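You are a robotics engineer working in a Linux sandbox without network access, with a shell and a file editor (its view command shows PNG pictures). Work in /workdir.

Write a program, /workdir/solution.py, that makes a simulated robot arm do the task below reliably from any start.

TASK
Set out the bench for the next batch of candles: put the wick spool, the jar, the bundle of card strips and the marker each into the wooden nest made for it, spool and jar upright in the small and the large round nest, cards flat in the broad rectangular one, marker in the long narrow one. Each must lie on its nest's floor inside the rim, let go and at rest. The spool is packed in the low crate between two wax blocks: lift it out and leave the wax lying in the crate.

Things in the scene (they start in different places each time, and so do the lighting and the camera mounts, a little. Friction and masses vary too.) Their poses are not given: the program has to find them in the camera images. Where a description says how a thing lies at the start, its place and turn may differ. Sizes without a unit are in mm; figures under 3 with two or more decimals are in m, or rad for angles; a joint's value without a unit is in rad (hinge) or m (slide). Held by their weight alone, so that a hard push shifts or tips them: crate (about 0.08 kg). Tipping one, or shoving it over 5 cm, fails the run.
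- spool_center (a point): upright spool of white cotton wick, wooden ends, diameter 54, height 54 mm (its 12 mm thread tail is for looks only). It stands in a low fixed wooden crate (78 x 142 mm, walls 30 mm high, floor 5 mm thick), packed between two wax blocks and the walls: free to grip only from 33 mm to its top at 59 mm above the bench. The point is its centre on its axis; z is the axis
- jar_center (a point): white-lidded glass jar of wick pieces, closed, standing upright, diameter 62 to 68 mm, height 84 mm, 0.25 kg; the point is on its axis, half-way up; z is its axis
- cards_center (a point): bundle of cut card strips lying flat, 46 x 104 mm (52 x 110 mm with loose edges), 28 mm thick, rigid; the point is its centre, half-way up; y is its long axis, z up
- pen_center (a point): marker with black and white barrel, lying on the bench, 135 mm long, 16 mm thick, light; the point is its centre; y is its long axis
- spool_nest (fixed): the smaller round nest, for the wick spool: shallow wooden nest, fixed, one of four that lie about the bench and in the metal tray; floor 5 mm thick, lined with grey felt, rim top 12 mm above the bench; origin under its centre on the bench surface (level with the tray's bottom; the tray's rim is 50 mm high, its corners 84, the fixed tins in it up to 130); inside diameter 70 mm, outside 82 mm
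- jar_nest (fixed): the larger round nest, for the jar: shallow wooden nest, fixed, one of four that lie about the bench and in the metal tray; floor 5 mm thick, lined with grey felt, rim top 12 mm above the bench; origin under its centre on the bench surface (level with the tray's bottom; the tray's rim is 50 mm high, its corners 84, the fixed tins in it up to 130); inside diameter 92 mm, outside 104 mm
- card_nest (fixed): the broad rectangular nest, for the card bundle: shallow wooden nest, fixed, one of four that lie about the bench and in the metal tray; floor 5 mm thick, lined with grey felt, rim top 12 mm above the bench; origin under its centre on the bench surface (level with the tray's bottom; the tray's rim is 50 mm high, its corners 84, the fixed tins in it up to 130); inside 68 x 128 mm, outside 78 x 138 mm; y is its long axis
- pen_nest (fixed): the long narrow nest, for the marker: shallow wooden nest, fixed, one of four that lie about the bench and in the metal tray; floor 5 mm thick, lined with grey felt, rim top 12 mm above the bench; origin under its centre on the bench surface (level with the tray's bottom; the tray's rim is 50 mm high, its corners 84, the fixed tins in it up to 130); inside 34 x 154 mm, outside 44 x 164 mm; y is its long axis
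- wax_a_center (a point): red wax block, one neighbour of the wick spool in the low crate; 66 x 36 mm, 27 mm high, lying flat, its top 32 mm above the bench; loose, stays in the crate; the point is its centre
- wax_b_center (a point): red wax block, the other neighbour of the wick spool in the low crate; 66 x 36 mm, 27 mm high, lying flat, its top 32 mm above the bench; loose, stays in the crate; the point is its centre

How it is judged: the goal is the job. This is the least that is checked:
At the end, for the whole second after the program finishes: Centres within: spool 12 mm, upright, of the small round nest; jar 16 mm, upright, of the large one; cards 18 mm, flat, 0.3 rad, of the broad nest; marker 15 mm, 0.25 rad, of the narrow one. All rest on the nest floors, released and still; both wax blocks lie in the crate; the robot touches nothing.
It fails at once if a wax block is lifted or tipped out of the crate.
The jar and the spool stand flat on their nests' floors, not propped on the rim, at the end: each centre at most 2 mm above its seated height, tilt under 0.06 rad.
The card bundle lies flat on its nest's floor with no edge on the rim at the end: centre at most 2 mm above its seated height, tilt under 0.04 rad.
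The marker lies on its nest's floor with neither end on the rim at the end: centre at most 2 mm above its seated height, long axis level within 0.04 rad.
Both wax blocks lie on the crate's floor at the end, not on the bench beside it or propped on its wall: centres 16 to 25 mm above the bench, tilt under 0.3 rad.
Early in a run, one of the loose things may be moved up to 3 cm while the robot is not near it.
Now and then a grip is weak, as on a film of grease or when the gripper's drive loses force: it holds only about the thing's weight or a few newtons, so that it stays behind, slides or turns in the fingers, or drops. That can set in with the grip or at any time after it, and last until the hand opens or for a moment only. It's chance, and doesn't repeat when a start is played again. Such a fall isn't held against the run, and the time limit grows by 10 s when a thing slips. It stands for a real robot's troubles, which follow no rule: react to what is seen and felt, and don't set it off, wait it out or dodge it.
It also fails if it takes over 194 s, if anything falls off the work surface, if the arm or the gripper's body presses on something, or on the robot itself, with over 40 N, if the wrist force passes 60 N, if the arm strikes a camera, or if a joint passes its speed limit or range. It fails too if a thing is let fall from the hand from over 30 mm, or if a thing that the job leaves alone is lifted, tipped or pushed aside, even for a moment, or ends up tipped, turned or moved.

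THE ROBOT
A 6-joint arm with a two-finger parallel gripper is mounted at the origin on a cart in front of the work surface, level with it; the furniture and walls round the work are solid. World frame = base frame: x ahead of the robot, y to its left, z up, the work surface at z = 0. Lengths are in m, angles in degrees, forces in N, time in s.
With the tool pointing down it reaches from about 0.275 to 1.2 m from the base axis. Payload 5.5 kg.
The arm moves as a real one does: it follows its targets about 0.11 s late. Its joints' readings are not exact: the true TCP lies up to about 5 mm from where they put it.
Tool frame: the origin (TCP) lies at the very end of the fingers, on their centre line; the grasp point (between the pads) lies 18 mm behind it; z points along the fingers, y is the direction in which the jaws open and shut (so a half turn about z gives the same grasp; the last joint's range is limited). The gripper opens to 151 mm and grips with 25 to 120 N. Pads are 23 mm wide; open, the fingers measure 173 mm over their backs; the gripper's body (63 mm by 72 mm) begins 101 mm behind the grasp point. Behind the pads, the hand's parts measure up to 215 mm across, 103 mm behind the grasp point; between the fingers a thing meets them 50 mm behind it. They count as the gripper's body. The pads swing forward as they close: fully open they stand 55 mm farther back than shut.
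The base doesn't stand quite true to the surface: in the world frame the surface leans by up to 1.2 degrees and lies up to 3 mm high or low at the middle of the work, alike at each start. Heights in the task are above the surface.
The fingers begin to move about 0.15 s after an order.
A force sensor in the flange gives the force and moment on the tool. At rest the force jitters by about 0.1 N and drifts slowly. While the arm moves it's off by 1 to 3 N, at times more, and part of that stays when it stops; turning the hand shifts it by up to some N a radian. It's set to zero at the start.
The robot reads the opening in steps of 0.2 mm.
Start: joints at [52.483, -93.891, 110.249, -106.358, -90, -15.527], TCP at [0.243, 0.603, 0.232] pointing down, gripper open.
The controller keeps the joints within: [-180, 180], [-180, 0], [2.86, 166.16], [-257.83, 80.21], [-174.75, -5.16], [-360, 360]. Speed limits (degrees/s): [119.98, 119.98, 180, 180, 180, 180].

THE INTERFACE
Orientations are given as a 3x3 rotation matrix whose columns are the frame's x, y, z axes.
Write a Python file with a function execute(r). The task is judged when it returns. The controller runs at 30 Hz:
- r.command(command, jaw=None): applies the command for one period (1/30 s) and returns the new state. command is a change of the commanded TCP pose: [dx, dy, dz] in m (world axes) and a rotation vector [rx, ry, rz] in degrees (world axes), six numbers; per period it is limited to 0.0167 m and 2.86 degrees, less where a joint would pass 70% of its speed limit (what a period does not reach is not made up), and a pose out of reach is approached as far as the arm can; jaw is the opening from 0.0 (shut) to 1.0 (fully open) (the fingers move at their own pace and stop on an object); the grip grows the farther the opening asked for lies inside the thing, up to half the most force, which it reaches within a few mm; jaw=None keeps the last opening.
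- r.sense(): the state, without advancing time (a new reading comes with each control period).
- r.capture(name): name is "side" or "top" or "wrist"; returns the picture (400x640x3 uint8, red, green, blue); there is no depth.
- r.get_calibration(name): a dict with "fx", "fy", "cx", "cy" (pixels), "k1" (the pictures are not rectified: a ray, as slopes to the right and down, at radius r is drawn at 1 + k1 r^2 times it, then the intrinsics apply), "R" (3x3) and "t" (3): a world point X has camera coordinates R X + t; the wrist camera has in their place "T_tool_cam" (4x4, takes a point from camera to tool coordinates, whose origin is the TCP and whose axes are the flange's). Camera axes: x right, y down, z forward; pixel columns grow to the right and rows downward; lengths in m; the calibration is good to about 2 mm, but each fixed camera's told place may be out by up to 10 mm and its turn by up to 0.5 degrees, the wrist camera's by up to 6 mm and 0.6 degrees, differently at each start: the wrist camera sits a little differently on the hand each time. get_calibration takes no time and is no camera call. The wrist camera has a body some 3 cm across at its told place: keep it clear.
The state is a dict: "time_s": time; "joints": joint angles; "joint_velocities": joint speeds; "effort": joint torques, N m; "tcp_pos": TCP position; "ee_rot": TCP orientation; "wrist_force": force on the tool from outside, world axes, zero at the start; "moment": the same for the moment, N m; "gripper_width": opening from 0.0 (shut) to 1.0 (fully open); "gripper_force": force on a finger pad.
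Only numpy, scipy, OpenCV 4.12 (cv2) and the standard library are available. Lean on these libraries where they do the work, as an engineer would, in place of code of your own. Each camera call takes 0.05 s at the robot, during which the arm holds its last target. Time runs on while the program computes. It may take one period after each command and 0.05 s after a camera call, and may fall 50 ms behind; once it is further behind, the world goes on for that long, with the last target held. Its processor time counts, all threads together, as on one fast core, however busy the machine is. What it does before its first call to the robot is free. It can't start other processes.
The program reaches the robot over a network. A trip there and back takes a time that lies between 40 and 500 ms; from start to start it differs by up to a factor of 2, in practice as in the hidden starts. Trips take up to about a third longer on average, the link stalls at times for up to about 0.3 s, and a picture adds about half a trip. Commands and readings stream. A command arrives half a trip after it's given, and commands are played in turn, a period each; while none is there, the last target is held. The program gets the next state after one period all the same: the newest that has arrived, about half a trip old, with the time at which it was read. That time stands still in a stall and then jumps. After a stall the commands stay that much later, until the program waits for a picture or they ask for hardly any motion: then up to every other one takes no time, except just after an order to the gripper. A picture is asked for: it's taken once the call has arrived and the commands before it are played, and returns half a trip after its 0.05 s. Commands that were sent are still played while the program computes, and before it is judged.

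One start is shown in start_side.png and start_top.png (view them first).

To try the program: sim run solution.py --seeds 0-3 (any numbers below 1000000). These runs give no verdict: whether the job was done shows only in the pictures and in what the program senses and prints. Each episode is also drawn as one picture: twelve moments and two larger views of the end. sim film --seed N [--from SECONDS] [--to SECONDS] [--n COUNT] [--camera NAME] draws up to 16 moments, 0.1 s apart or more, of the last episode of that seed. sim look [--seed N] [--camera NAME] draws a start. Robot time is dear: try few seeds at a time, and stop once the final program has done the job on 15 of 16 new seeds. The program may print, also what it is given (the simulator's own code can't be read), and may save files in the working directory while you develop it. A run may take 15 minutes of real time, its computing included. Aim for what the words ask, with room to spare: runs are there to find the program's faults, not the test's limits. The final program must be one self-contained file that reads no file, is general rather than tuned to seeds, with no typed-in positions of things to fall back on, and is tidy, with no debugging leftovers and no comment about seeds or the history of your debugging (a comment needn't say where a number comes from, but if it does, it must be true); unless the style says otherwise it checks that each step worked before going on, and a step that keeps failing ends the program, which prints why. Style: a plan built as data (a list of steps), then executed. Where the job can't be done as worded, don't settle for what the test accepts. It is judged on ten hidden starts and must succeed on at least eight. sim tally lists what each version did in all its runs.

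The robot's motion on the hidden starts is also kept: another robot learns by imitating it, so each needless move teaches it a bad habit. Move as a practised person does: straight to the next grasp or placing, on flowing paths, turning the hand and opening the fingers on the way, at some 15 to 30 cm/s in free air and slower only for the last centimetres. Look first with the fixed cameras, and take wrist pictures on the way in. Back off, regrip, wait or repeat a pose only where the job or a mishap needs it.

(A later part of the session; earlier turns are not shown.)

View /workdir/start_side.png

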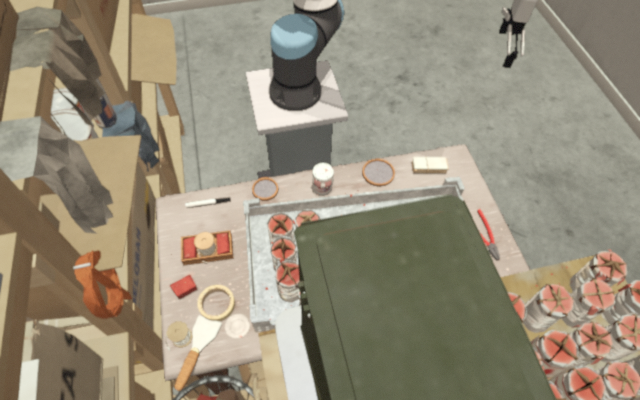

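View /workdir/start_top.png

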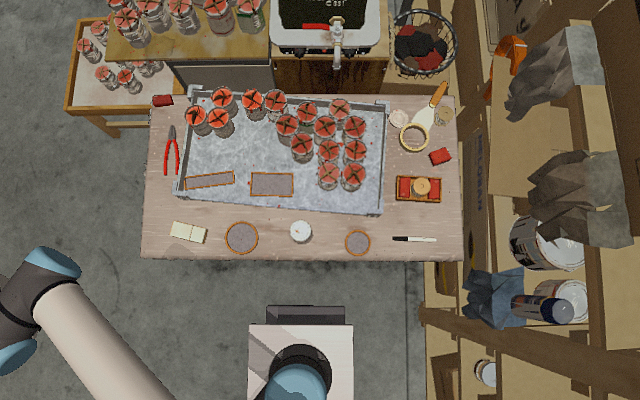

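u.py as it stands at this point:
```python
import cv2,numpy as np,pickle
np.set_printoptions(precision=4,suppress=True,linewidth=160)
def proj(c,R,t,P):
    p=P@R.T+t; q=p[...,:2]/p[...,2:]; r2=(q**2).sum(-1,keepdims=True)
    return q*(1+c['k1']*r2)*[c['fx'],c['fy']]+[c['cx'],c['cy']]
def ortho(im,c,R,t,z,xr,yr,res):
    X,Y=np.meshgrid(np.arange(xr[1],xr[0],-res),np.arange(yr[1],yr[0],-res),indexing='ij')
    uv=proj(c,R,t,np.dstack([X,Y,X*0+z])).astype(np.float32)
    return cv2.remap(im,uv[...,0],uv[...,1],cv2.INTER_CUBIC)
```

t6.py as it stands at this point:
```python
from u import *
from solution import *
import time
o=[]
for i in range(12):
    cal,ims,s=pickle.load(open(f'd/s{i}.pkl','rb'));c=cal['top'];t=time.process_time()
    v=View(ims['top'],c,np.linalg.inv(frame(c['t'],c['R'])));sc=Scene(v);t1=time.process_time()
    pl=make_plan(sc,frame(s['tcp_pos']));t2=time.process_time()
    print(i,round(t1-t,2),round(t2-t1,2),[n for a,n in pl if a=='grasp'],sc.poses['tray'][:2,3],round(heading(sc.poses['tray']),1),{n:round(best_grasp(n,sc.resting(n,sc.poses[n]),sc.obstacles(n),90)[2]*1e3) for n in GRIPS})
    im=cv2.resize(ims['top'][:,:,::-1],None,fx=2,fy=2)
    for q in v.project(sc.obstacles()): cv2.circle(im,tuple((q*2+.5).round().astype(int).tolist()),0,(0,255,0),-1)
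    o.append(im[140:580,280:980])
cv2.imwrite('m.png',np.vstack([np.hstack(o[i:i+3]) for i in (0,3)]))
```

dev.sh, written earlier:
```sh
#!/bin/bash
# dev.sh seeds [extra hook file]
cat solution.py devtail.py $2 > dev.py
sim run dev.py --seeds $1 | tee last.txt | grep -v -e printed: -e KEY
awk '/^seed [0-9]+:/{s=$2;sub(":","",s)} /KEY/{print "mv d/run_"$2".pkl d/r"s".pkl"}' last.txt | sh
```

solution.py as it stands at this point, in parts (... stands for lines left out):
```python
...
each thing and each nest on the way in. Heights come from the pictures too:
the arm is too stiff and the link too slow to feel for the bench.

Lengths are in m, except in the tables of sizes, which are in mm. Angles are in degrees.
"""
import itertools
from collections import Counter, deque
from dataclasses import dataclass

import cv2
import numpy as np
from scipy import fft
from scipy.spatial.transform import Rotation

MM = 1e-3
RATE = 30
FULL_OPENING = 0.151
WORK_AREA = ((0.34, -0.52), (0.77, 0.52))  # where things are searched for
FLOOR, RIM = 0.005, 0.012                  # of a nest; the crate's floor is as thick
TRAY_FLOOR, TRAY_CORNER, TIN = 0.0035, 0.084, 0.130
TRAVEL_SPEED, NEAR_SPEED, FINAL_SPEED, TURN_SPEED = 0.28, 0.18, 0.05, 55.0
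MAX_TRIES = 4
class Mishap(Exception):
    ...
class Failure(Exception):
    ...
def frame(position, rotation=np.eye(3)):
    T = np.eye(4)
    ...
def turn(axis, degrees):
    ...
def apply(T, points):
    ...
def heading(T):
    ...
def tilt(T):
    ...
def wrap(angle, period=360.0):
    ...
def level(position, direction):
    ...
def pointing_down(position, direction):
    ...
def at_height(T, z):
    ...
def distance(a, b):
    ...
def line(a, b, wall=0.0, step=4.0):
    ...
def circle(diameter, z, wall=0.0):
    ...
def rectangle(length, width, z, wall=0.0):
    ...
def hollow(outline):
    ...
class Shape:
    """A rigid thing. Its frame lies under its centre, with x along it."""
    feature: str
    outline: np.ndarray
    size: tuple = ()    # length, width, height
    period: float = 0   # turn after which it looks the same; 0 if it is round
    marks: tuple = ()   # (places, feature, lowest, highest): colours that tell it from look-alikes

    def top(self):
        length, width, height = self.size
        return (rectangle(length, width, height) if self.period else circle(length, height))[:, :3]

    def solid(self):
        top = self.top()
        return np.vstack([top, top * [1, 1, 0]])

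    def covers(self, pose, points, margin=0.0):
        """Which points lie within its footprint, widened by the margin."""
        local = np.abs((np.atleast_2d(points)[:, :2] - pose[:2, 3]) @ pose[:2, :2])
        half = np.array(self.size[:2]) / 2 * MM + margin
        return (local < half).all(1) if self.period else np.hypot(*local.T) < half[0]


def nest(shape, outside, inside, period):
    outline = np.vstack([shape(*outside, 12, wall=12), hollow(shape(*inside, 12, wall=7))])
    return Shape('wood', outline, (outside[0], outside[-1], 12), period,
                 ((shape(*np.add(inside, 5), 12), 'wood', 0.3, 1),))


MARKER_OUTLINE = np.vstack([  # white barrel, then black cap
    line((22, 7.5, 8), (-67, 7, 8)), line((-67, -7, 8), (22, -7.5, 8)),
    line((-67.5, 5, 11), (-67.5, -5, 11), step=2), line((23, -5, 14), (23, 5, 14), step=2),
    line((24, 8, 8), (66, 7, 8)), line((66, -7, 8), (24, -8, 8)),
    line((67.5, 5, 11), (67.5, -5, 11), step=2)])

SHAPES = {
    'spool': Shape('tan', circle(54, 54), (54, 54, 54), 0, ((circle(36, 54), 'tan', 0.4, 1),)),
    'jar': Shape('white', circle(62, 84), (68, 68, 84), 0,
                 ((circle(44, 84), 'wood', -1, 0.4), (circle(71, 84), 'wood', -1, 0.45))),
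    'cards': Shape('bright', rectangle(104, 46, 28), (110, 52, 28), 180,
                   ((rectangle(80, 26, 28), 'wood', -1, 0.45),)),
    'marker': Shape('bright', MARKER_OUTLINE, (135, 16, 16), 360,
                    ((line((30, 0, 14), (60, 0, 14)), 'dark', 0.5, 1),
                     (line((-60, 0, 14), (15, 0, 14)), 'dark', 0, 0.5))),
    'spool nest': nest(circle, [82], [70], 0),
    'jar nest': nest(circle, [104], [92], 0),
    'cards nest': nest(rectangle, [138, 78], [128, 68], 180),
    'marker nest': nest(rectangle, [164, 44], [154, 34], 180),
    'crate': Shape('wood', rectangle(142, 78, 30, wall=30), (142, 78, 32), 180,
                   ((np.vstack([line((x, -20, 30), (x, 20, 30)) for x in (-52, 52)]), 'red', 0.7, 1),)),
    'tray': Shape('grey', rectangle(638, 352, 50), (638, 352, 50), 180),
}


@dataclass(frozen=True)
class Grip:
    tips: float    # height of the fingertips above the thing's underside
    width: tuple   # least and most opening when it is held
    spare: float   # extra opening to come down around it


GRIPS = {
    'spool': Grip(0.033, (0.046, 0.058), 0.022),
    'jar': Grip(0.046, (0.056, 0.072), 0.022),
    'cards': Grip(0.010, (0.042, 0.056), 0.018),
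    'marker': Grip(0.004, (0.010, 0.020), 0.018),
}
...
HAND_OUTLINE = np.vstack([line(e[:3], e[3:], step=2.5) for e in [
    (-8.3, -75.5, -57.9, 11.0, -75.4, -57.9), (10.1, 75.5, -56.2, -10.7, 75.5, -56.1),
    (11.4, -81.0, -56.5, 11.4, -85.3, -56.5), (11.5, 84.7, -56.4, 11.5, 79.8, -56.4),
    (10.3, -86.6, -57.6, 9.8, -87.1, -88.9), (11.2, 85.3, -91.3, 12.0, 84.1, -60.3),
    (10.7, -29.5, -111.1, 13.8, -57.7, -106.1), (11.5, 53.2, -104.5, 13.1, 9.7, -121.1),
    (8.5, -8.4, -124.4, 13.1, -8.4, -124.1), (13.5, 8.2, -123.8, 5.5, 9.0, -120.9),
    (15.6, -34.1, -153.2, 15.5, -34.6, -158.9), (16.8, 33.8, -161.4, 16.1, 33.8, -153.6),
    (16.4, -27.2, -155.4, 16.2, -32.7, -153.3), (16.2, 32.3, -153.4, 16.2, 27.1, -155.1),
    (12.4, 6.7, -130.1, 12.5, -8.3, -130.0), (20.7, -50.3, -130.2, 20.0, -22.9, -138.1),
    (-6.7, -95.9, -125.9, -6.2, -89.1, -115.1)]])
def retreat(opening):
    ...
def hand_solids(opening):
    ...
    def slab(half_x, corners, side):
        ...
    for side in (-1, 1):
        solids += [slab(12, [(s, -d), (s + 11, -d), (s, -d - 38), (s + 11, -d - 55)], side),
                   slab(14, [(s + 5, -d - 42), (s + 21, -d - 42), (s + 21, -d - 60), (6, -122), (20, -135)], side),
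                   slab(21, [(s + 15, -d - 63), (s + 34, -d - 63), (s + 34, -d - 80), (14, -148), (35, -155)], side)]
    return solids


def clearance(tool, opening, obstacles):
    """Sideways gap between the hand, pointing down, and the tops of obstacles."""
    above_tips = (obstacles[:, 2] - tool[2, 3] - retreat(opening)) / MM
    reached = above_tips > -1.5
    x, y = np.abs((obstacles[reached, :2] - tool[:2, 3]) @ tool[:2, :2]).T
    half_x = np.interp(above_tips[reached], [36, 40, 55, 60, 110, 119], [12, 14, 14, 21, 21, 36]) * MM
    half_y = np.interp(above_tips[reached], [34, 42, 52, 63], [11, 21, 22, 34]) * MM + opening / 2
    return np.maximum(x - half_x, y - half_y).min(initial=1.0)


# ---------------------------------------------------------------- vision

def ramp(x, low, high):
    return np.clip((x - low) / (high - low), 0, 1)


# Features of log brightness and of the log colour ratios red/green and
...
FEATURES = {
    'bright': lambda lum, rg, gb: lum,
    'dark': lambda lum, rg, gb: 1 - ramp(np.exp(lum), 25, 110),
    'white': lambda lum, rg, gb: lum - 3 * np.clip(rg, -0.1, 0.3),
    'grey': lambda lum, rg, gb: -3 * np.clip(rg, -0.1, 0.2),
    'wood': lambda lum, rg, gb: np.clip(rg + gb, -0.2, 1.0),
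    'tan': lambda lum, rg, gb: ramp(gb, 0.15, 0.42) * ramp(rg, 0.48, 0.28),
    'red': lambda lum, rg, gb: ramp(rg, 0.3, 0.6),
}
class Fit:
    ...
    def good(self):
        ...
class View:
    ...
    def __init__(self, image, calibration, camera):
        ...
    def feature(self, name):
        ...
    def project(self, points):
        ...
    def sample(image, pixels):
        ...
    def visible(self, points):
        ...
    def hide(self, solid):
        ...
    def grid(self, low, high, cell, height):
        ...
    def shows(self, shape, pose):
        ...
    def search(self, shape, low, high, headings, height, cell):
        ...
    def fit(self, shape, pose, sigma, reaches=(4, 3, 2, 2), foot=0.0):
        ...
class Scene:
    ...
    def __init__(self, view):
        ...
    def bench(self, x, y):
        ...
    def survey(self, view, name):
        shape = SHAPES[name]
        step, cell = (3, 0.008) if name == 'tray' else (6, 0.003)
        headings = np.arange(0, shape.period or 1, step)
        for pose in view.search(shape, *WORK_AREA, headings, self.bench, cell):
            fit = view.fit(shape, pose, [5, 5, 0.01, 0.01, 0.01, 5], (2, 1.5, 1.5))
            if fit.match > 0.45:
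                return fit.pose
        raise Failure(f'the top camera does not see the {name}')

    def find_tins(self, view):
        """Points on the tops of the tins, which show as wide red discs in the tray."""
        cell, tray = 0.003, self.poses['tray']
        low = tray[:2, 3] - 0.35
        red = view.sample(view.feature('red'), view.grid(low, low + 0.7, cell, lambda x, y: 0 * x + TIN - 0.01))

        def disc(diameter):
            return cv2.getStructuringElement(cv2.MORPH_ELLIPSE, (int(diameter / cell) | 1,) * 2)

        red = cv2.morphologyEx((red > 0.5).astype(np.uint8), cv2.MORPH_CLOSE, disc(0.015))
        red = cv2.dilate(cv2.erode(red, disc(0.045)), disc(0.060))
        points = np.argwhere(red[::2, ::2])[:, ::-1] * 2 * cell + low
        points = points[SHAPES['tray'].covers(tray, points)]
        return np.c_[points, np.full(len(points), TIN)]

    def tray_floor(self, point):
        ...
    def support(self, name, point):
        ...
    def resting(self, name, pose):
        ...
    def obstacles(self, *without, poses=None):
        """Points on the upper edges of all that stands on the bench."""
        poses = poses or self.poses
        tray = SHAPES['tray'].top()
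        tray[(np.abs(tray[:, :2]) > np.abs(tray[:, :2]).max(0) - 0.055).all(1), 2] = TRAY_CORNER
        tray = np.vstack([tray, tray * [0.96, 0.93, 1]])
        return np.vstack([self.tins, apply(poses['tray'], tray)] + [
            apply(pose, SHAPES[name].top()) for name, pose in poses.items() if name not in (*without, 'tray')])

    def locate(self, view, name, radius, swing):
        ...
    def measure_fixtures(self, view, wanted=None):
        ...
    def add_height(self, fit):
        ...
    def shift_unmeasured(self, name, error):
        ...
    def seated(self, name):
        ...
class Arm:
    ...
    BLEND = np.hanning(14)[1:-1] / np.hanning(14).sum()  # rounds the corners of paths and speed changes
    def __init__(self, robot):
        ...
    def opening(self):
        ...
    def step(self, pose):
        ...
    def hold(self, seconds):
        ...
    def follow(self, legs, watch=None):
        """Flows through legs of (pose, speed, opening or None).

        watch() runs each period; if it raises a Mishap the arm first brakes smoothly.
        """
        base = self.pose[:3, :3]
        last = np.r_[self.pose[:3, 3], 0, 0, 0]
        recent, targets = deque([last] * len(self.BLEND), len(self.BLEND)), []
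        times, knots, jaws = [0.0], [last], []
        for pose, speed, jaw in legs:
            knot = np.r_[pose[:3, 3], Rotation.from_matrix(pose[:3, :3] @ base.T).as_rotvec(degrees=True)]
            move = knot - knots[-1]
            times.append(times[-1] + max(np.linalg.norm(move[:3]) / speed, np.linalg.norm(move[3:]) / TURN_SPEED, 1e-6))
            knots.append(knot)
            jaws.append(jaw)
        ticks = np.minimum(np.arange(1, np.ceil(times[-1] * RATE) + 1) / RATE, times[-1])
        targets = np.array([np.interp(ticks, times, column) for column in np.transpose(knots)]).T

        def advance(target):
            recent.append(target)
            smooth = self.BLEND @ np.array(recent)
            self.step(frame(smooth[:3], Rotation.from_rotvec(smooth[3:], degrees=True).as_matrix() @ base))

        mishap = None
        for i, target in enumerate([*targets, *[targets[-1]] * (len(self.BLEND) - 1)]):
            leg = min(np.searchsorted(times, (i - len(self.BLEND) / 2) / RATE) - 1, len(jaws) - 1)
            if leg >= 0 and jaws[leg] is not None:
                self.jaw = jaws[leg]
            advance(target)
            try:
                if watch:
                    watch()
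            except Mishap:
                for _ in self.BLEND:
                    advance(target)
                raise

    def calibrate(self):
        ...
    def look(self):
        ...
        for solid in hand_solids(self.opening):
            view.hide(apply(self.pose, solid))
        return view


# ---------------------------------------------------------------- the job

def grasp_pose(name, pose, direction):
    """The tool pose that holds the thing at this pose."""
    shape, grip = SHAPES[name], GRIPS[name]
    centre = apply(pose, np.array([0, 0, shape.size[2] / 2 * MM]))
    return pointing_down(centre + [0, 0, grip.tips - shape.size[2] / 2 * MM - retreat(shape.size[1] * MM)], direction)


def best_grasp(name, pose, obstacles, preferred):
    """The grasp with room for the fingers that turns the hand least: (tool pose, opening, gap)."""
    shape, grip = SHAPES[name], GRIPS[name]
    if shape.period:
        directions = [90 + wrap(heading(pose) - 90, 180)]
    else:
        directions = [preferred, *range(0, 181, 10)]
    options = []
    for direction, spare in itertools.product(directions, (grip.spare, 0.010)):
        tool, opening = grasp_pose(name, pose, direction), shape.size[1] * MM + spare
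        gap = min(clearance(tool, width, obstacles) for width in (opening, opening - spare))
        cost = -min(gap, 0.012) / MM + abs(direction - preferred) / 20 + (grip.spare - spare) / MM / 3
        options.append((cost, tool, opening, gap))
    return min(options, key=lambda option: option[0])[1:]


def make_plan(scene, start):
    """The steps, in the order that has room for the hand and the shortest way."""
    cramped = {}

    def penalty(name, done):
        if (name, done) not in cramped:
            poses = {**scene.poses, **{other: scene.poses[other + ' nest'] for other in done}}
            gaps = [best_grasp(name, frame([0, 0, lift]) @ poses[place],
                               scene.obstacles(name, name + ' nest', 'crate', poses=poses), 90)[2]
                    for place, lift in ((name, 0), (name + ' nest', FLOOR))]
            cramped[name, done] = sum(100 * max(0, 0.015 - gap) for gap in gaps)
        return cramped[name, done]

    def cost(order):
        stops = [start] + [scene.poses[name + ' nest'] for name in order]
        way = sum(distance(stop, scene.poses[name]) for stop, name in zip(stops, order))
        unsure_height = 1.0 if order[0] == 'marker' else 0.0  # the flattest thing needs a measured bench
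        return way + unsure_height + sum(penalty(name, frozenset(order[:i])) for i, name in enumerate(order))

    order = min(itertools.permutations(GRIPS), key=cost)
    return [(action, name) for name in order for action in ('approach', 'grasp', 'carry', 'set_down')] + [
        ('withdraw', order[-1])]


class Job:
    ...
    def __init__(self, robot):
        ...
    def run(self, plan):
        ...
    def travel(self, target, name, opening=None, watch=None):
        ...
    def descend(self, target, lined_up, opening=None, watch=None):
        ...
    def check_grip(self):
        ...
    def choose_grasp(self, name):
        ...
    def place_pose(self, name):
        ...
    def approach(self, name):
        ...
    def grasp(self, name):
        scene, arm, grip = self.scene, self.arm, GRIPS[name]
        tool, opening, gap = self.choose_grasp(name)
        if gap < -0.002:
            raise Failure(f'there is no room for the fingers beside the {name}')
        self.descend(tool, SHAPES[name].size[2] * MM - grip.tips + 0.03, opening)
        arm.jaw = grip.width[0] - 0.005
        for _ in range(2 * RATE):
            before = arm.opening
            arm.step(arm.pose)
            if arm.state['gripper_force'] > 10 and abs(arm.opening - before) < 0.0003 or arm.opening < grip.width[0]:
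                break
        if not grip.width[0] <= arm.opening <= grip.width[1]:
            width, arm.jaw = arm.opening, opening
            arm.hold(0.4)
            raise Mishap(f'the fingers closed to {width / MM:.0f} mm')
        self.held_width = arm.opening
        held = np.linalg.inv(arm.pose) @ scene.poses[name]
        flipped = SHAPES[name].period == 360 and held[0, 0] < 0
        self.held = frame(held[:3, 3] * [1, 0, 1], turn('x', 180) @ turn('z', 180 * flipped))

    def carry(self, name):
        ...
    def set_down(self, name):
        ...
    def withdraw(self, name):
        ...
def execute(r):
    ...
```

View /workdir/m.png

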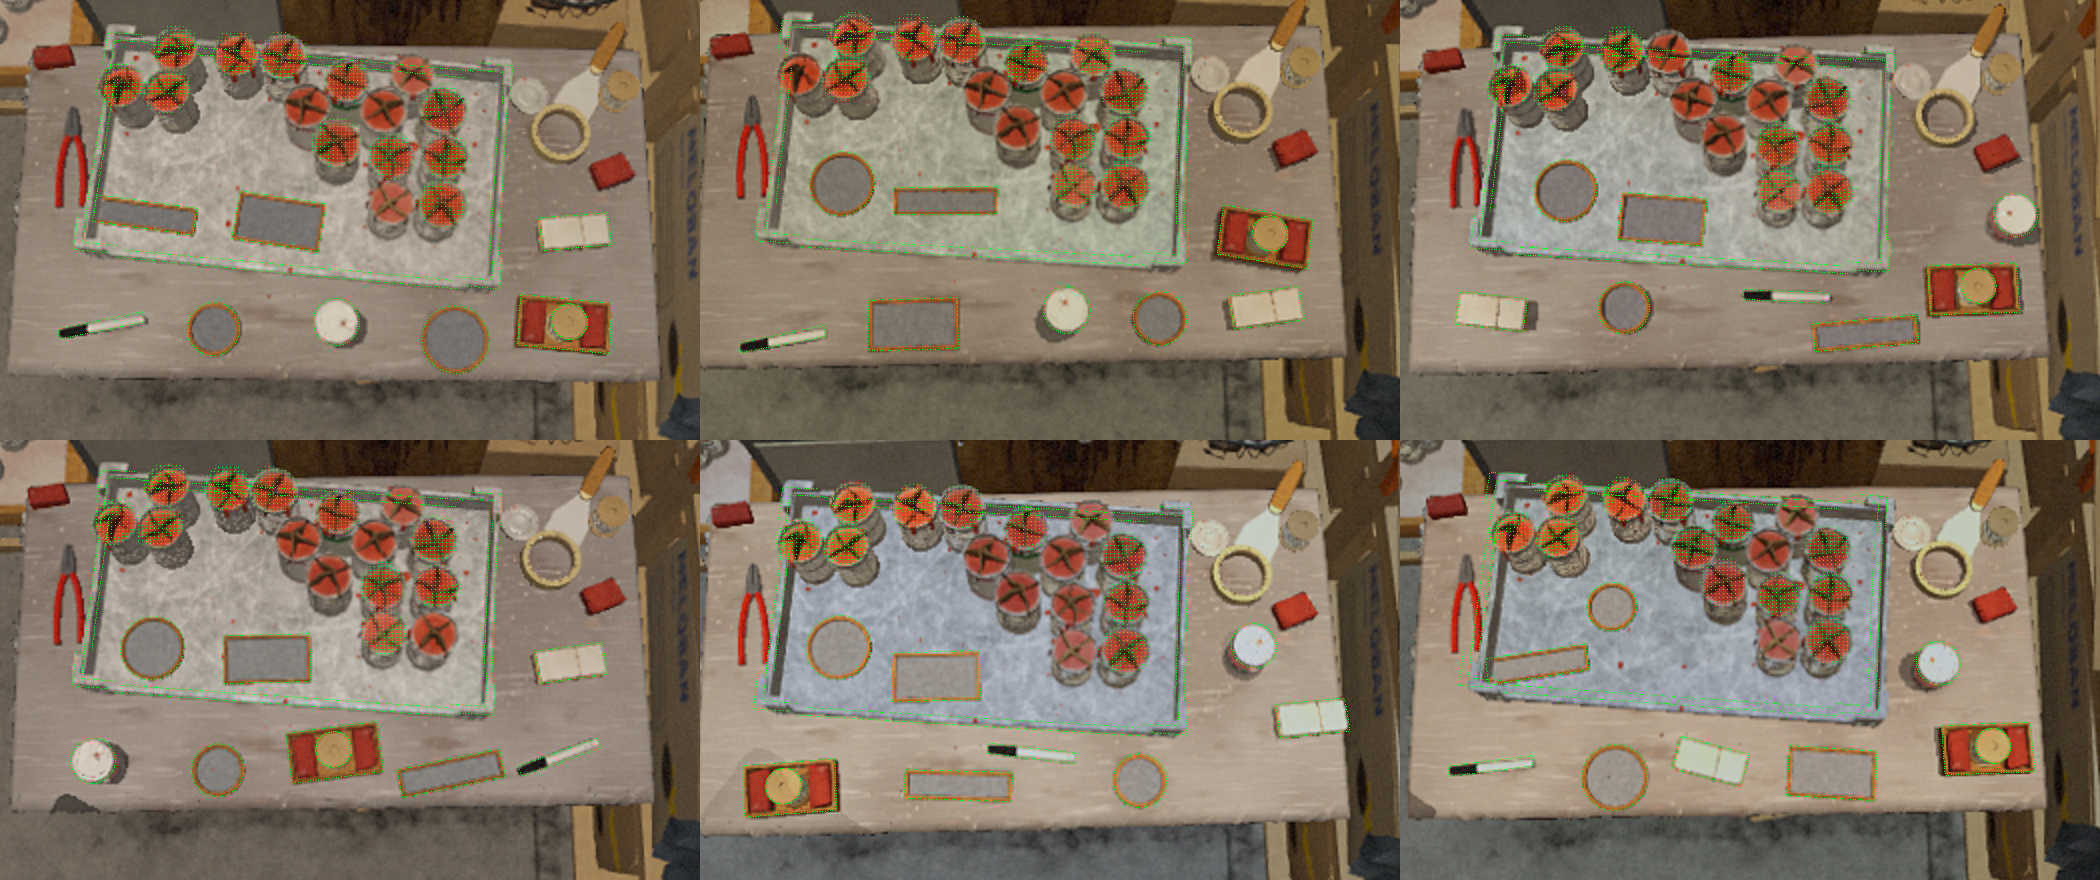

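```bash
cd /workdir; cat > t7.py <<'E'
from u import *
from solution import *
cal,pics,log=pickle.load(open('d/p2.pkl','rb'))
c=cal['top'];vt=View(pics[0][1]['top'],c,np.linalg.inv(frame(c['t'],c['R'])));sc=Scene(vt);T=sc.poses['tray'];print(T)
o=[]
for i,z in ((-1,.048),(2,.048),(3,.048),(6,.048),(10,.048),(7,.048),(2,-.002),(10,-.002)):
    if i<0: v=vt;im=pics[0][1]['top']
    else: s=pics[i][2];im=pics[i][1]['wrist'];v=View(im,cal['wrist'],frame(s['tcp_pos'],s['ee_rot'])@np.load('d/tc7b.npy'))
    a,b=np.meshgrid(np.arange(.226,.126,-.0004),np.arange(.34,-.34,-.0005))
    sg=np.sign(T[1,0]);P=apply(T,np.dstack([b*sg,a*sg,0*a]));P[...,2]=z
    w=cv2.remap(im,v.project(P).astype(np.float32),None,cv2.INTER_CUBIC)[:,:,::-1].copy()
    for x in range(0,250,25): w[::10,x]=(0,0,255) if x==125 else (0,255,255)
    o.append(w)
cv2.imwrite('m.png',np.hstack(o))
E
python3 t7.py
```

View /workdir/m.png

```text
[[ 0.0835 -0.9965  0.      0.6805]
 [ 0.9965  0.0835 -0.      0.0608]
 [ 0.      0.      1.     -0.0016]
 [ 0.      0.      0.      1.    ]]
```

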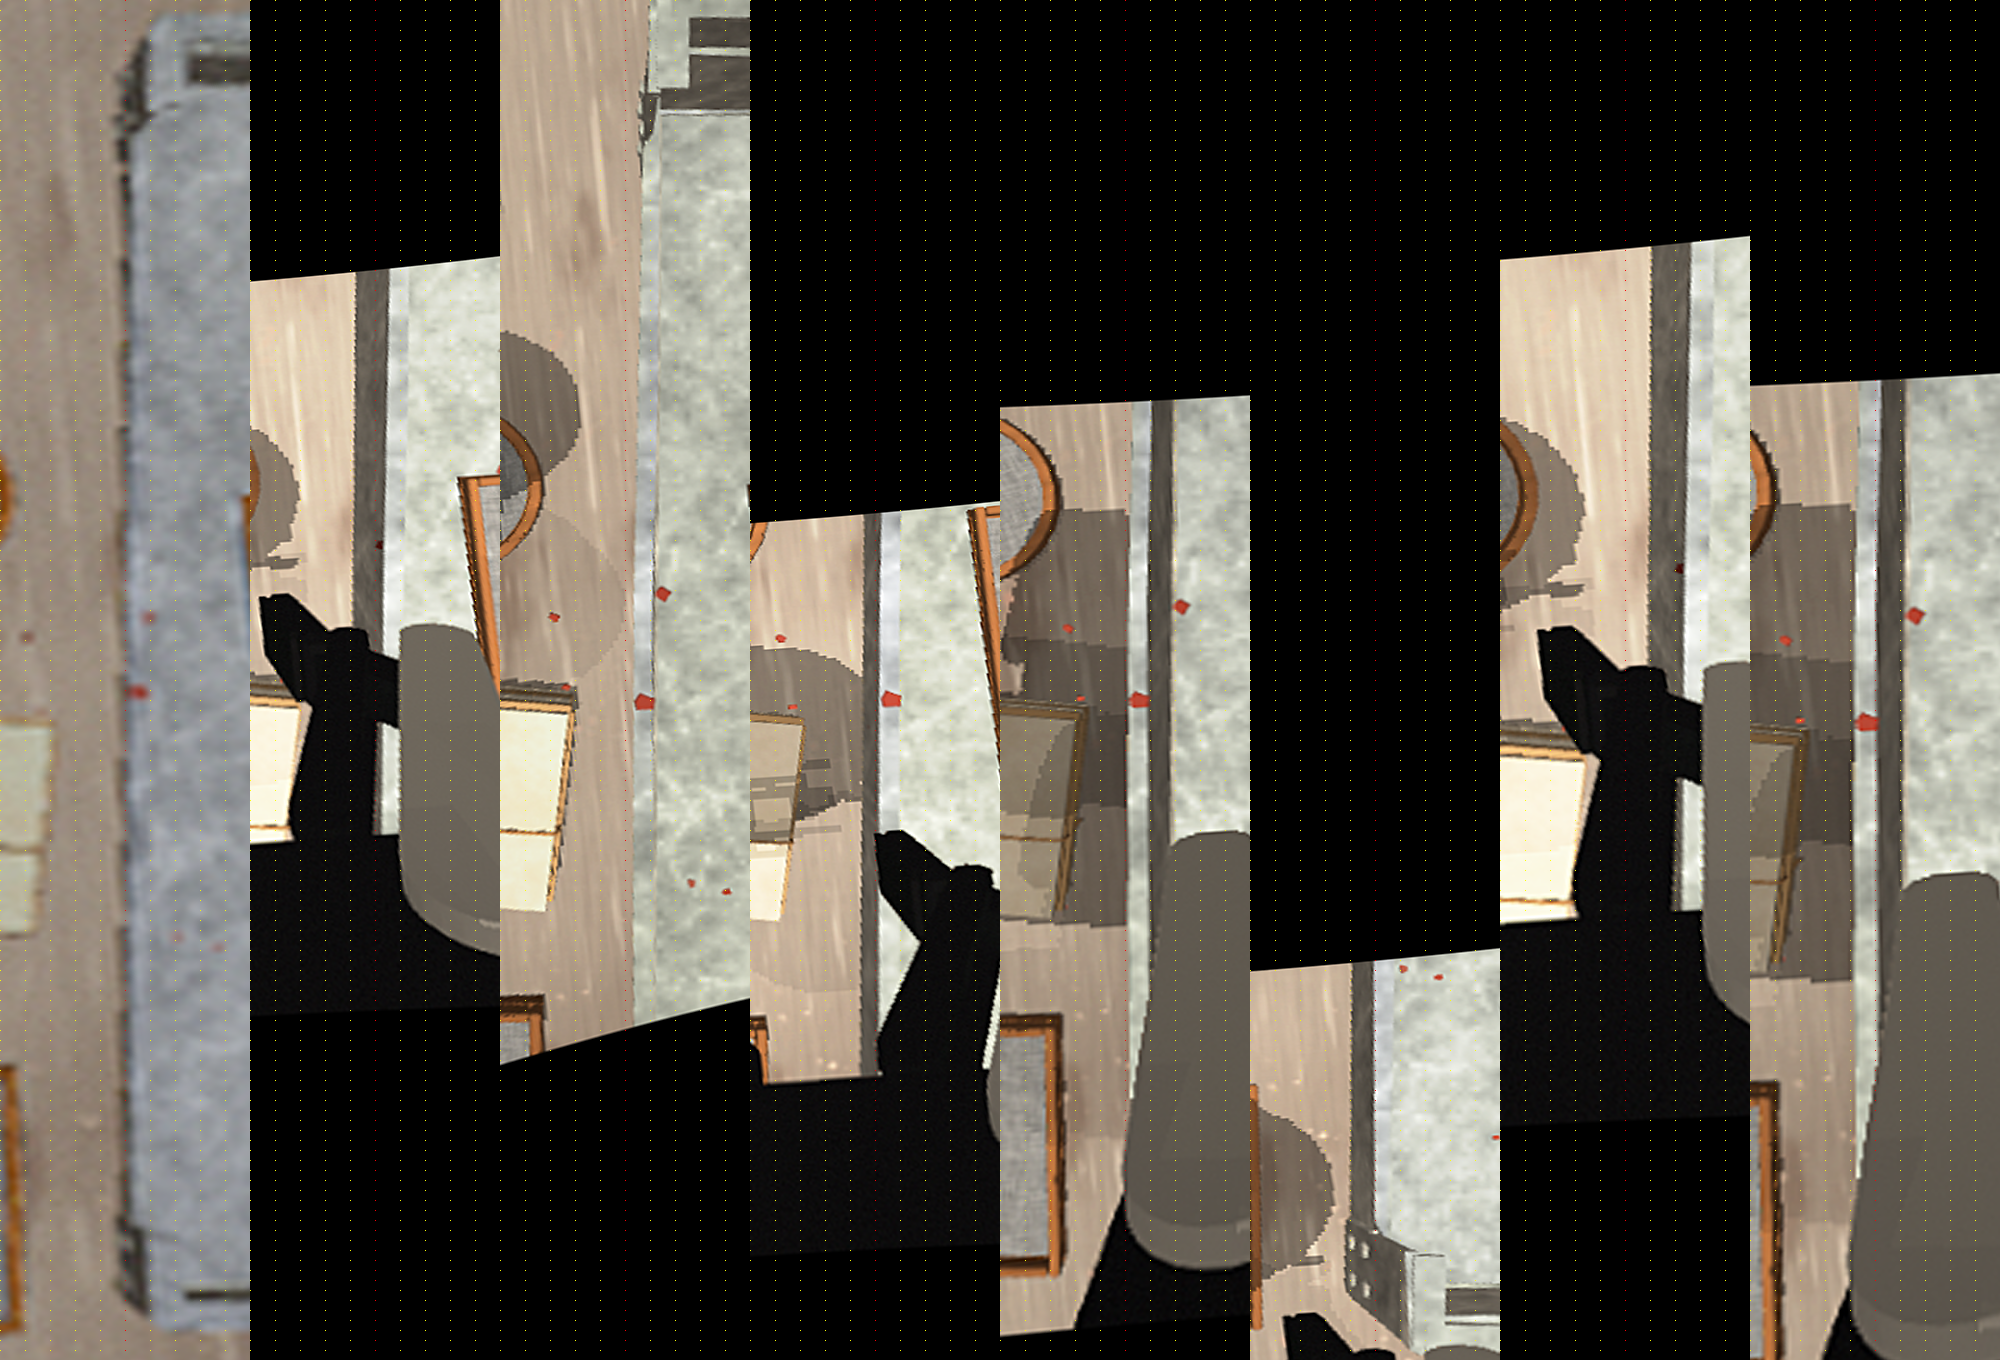

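```bash
cd /workdir; python3 - <<'E'
s=open('solution.py').read()
def rep(a,b):
    global s
    assert s.count(a)==1,(a,s.count(a)); s=s.replace(a,b)
def between(a,b,new):
    global s
    i=s.index(a);j=s.index(b,i);s=s[:i]+new+s[j:]
rep("from dataclasses import dataclass\n","from dataclasses import dataclass\nfrom functools import cached_property\n")
rep("    def top(self):","    @cached_property\n    def top(self):")
between("    def solid(self):","    def covers","""    @cached_property
    def solid(self):
        return np.vstack([self.top, self.top * [1, 1, 0]])

    @cached_property
    def centre(self):
        return np.array([0, 0, self.size[2] / 2 * MM])

""")
s=s.replace(".top()",".top").replace(".solid()",".solid")
rep("tray = SHAPES['tray'].top\n","tray = SHAPES['tray'].top.copy()\n")
rep("rectangle(638, 352, 50), (638, 352, 50), 180)","rectangle(638, 352, 50), (638, 348, 50), 180)")
rep("tray * [0.96, 0.93, 1]","tray * [0.965, 0.95, 1]")
rep("""        step, cell = (3, 0.008) if name == 'tray' else (6, 0.003)""","""        step, cell, reaches = (3, 0.008, (6, 4, 3, 2)) if name == 'tray' else (6, 0.003, (2, 1.5, 1.5))""")
rep("[5, 5, 0.01, 0.01, 0.01, 5], (2, 1.5, 1.5))","[5, 5, 0.01, 0.01, 0.01, 5], reaches)")
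rep("(red > 0.5).astype(np.uint8), cv2.MORPH_CLOSE, disc(0.015))","(red > 0.15).astype(np.uint8), cv2.MORPH_CLOSE, disc(0.020))")
rep("disc(0.045)), disc(0.060))","disc(0.045)), disc(0.055))")
between("def clearance(","# ---------------------------------------------------------------- vision",'''def clearance(tool, opening, obstacles):
    """Sideways gap between the hand, coming down to this pose, and the tops of obstacles."""
    near = obstacles[np.abs(obstacles[:, :2] - tool[:2, 3]).max(1) < 0.14]
    x, y, z = apply(np.linalg.inv(tool), np.vstack([near, near - [0, 0, 0.02]])).T
    above_tips = (-z - retreat(opening)) / MM
    half_x = np.interp(above_tips, [36, 40, 55, 60, 110, 119], [12, 14, 14, 21, 21, 36]) * MM
    half_y = np.interp(above_tips, [34, 42, 52, 63], [11, 21, 22, 34]) * MM + opening / 2
    return np.maximum(np.abs(x) - half_x, np.abs(y) - half_y).min(initial=1.0, where=above_tips > -1.5)


''')
rep("""    spare: float   # extra opening to come down around it
""","""    spare: float   # extra opening to come down around it
    shifts: tuple = (0,)  # along the thing, and
    leans: tuple = (0,)   # about its long axis, to keep clear of neighbours
""")
rep("Grip(0.010, (0.042, 0.056), 0.018)","Grip(0.010, (0.042, 0.056), 0.018, (0, -0.012, 0.012))")
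rep("Grip(0.004, (0.010, 0.020), 0.018)","Grip(0.004, (0.010, 0.020), 0.018, (0, -0.02, 0.02), (0, -4, 4, -8, 8))")
between("def grasp_pose(","def make_plan",'''def best_grasp(name, pose, obstacles, preferred):
    """The plainest grasp with room for the fingers: (tool pose, opening, gap)."""
    shape, grip = SHAPES[name], GRIPS[name]
    directions = [90 + wrap(heading(pose) - 90, 180)] if shape.period else [preferred, *range(0, 181, 10)]
    options = sorted((abs(direction - preferred) / 20 + (grip.spare - spare) / MM / 3 + abs(shift) / MM / 8
                      + abs(lean) / 1.5, direction, spare, shift, lean)
                     for direction, spare, shift, lean in itertools.product(
                         directions, (grip.spare, 0.009), grip.shifts, grip.leans))
    width, best, best_cost = shape.size[1] * MM, None, np.inf
    for awkwardness, direction, spare, shift, lean in options:
        if awkwardness >= best_cost:
            break
        depth = shape.centre[2] - grip.tips + retreat(width) - 0.00025 * abs(lean)
        tool = pointing_down(apply(pose, shape.centre), direction) @ frame([shift, 0, 0], turn('x', lean))
        tool = tool @ frame([0, 0, depth])
        gap = min(clearance(tool, opening, obstacles) for opening in (width, width + spare))
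        cost = awkwardness + max(0, 0.012 - gap) / MM + 2 * max(0, 0.005 - gap) / MM
        if cost < best_cost:
            best, best_cost = (tool, width + spare, gap), cost
    return best


''')
between("        held = np.linalg.inv(arm.pose) @ scene.poses[name]","    def carry",'''        held, centre = np.linalg.inv(arm.pose) @ scene.poses[name], SHAPES[name].centre
        flipped = SHAPES[name].period == 360 and held[0, 0] < 0
        self.held = frame(apply(held, centre) * [1, 0, 1] + centre, turn('x', 180) @ turn('z', 180 * flipped))

''')
rep("recent, targets = deque([last] * len(self.BLEND), len(self.BLEND)), []","recent = deque([last] * len(self.BLEND), len(self.BLEND))")
rep("        mishap = None\n","")
open('solution.py','w').write(s)
E
OMP_NUM_THREADS=1 python3 t6.py && ./dev.sh 0-1
```

View /workdir/m.png

```text
0 1.05 0.06 ['jar', 'cards', 'spool', 'marker'] [0.6843 0.0589] 84.6 {'spool': 89, 'jar': 24, 'cards': 53, 'marker': 46}
1 0.68 0.14 ['jar', 'marker', 'spool', 'cards'] [0.6715 0.0726] 85.0 {'spool': 109, 'jar': 26, 'cards': 17, 'marker': 84}
2 0.77 0.19 ['cards', 'marker', 'spool', 'jar'] [0.687  0.0615] 84.8 {'spool': 23, 'jar': 29, 'cards': 21, 'marker': 10}
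3 0.69 0.06 ['jar', 'marker', 'cards', 'spool'] [0.6788 0.052 ] 85.2 {'spool': 15, 'jar': 56, 'cards': 78, 'marker': 61}
4 0.69 0.27 ['spool', 'cards', 'marker', 'jar'] [0.6703 0.062 ] 84.5 {'spool': 58, 'jar': 74, 'cards': 36, 'marker': 9}
5 1.63 0.08 ['cards', 'spool', 'jar', 'marker'] [0.677  0.0587] 84.6 {'spool': 45, 'jar': 51, 'cards': 20, 'marker': 47}
6 0.77 0.09 ['spool', 'marker', 'cards', 'jar'] [0.6783 0.0573] 85.2 {'spool': 55, 'jar': 1000, 'cards': 40, 'marker': 19}
7 0.81 0.2 ['spool', 'jar', 'cards', 'marker'] [0.6805 0.0611] 85.2 {'spool': 51, 'jar': 53, 'cards': 5, 'marker': 9}
8 0.72 0.07 ['spool', 'marker', 'cards', 'jar'] [0.6784 0.0548] 84.8 {'spool': 47, 'jar': 31, 'cards': 29, 'marker': 29}
9 0.83 0.11 ['jar', 'spool', 'cards', 'marker'] [0.6892 0.0629] 84.6 {'spool': 1000, 'jar': 65, 'cards': 12, 'marker': 11}
10 0.61 0.1 ['cards', 'marker', 'spool', 'jar'] [0.6782 0.0633] 84.8 {'spool': 28, 'jar': 100, 'cards': 39, 'marker': 58}
11 0.69 0.08 ['jar', 'marker', 'cards', 'spool'] [0.6659 0.0599] 85.0 {'spool': 14, 'jar': 51, 'cards': 68, 'marker': 72}
seed 0: ran (56.78 s, 1.04 s of it while the program computed)
  peaks (forces smoothed over 0.04 s; joint_speed as a share of its limit): {'wrist_N': 19.74, 'joint_speed': 0.34}
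    set_down jar: it does not lie in its nest
    set_down spool: it does not lie in its nest
    set_down spool: it does not lie in its nest
    set_down spool: it does not lie in its nest
    set_down spool: it does not lie in its nest
    Stopped: the spool went wrong 4 times, last: it does not lie in its nest.
seed 1: ran (34.79 s, 0.47 s of it while the program computed)
  peaks (forces smoothed over 0.04 s; joint_speed as a share of its limit): {'wrist_N': 30.92, 'joint_speed': 0.37}
    set_down jar: it does not lie in its nest
    set_down jar: it does not lie in its nest
    set_down jar: it does not lie in its nest
    set_down jar: it does not lie in its nest
    Stopped: the jar went wrong 4 times, last: it does not lie in its nest.
seed 0 drawn, picture: /workdir/pics/film_29_0.png
seed 1 drawn, picture: /workdir/pics/film_29_1.png
2 run
```

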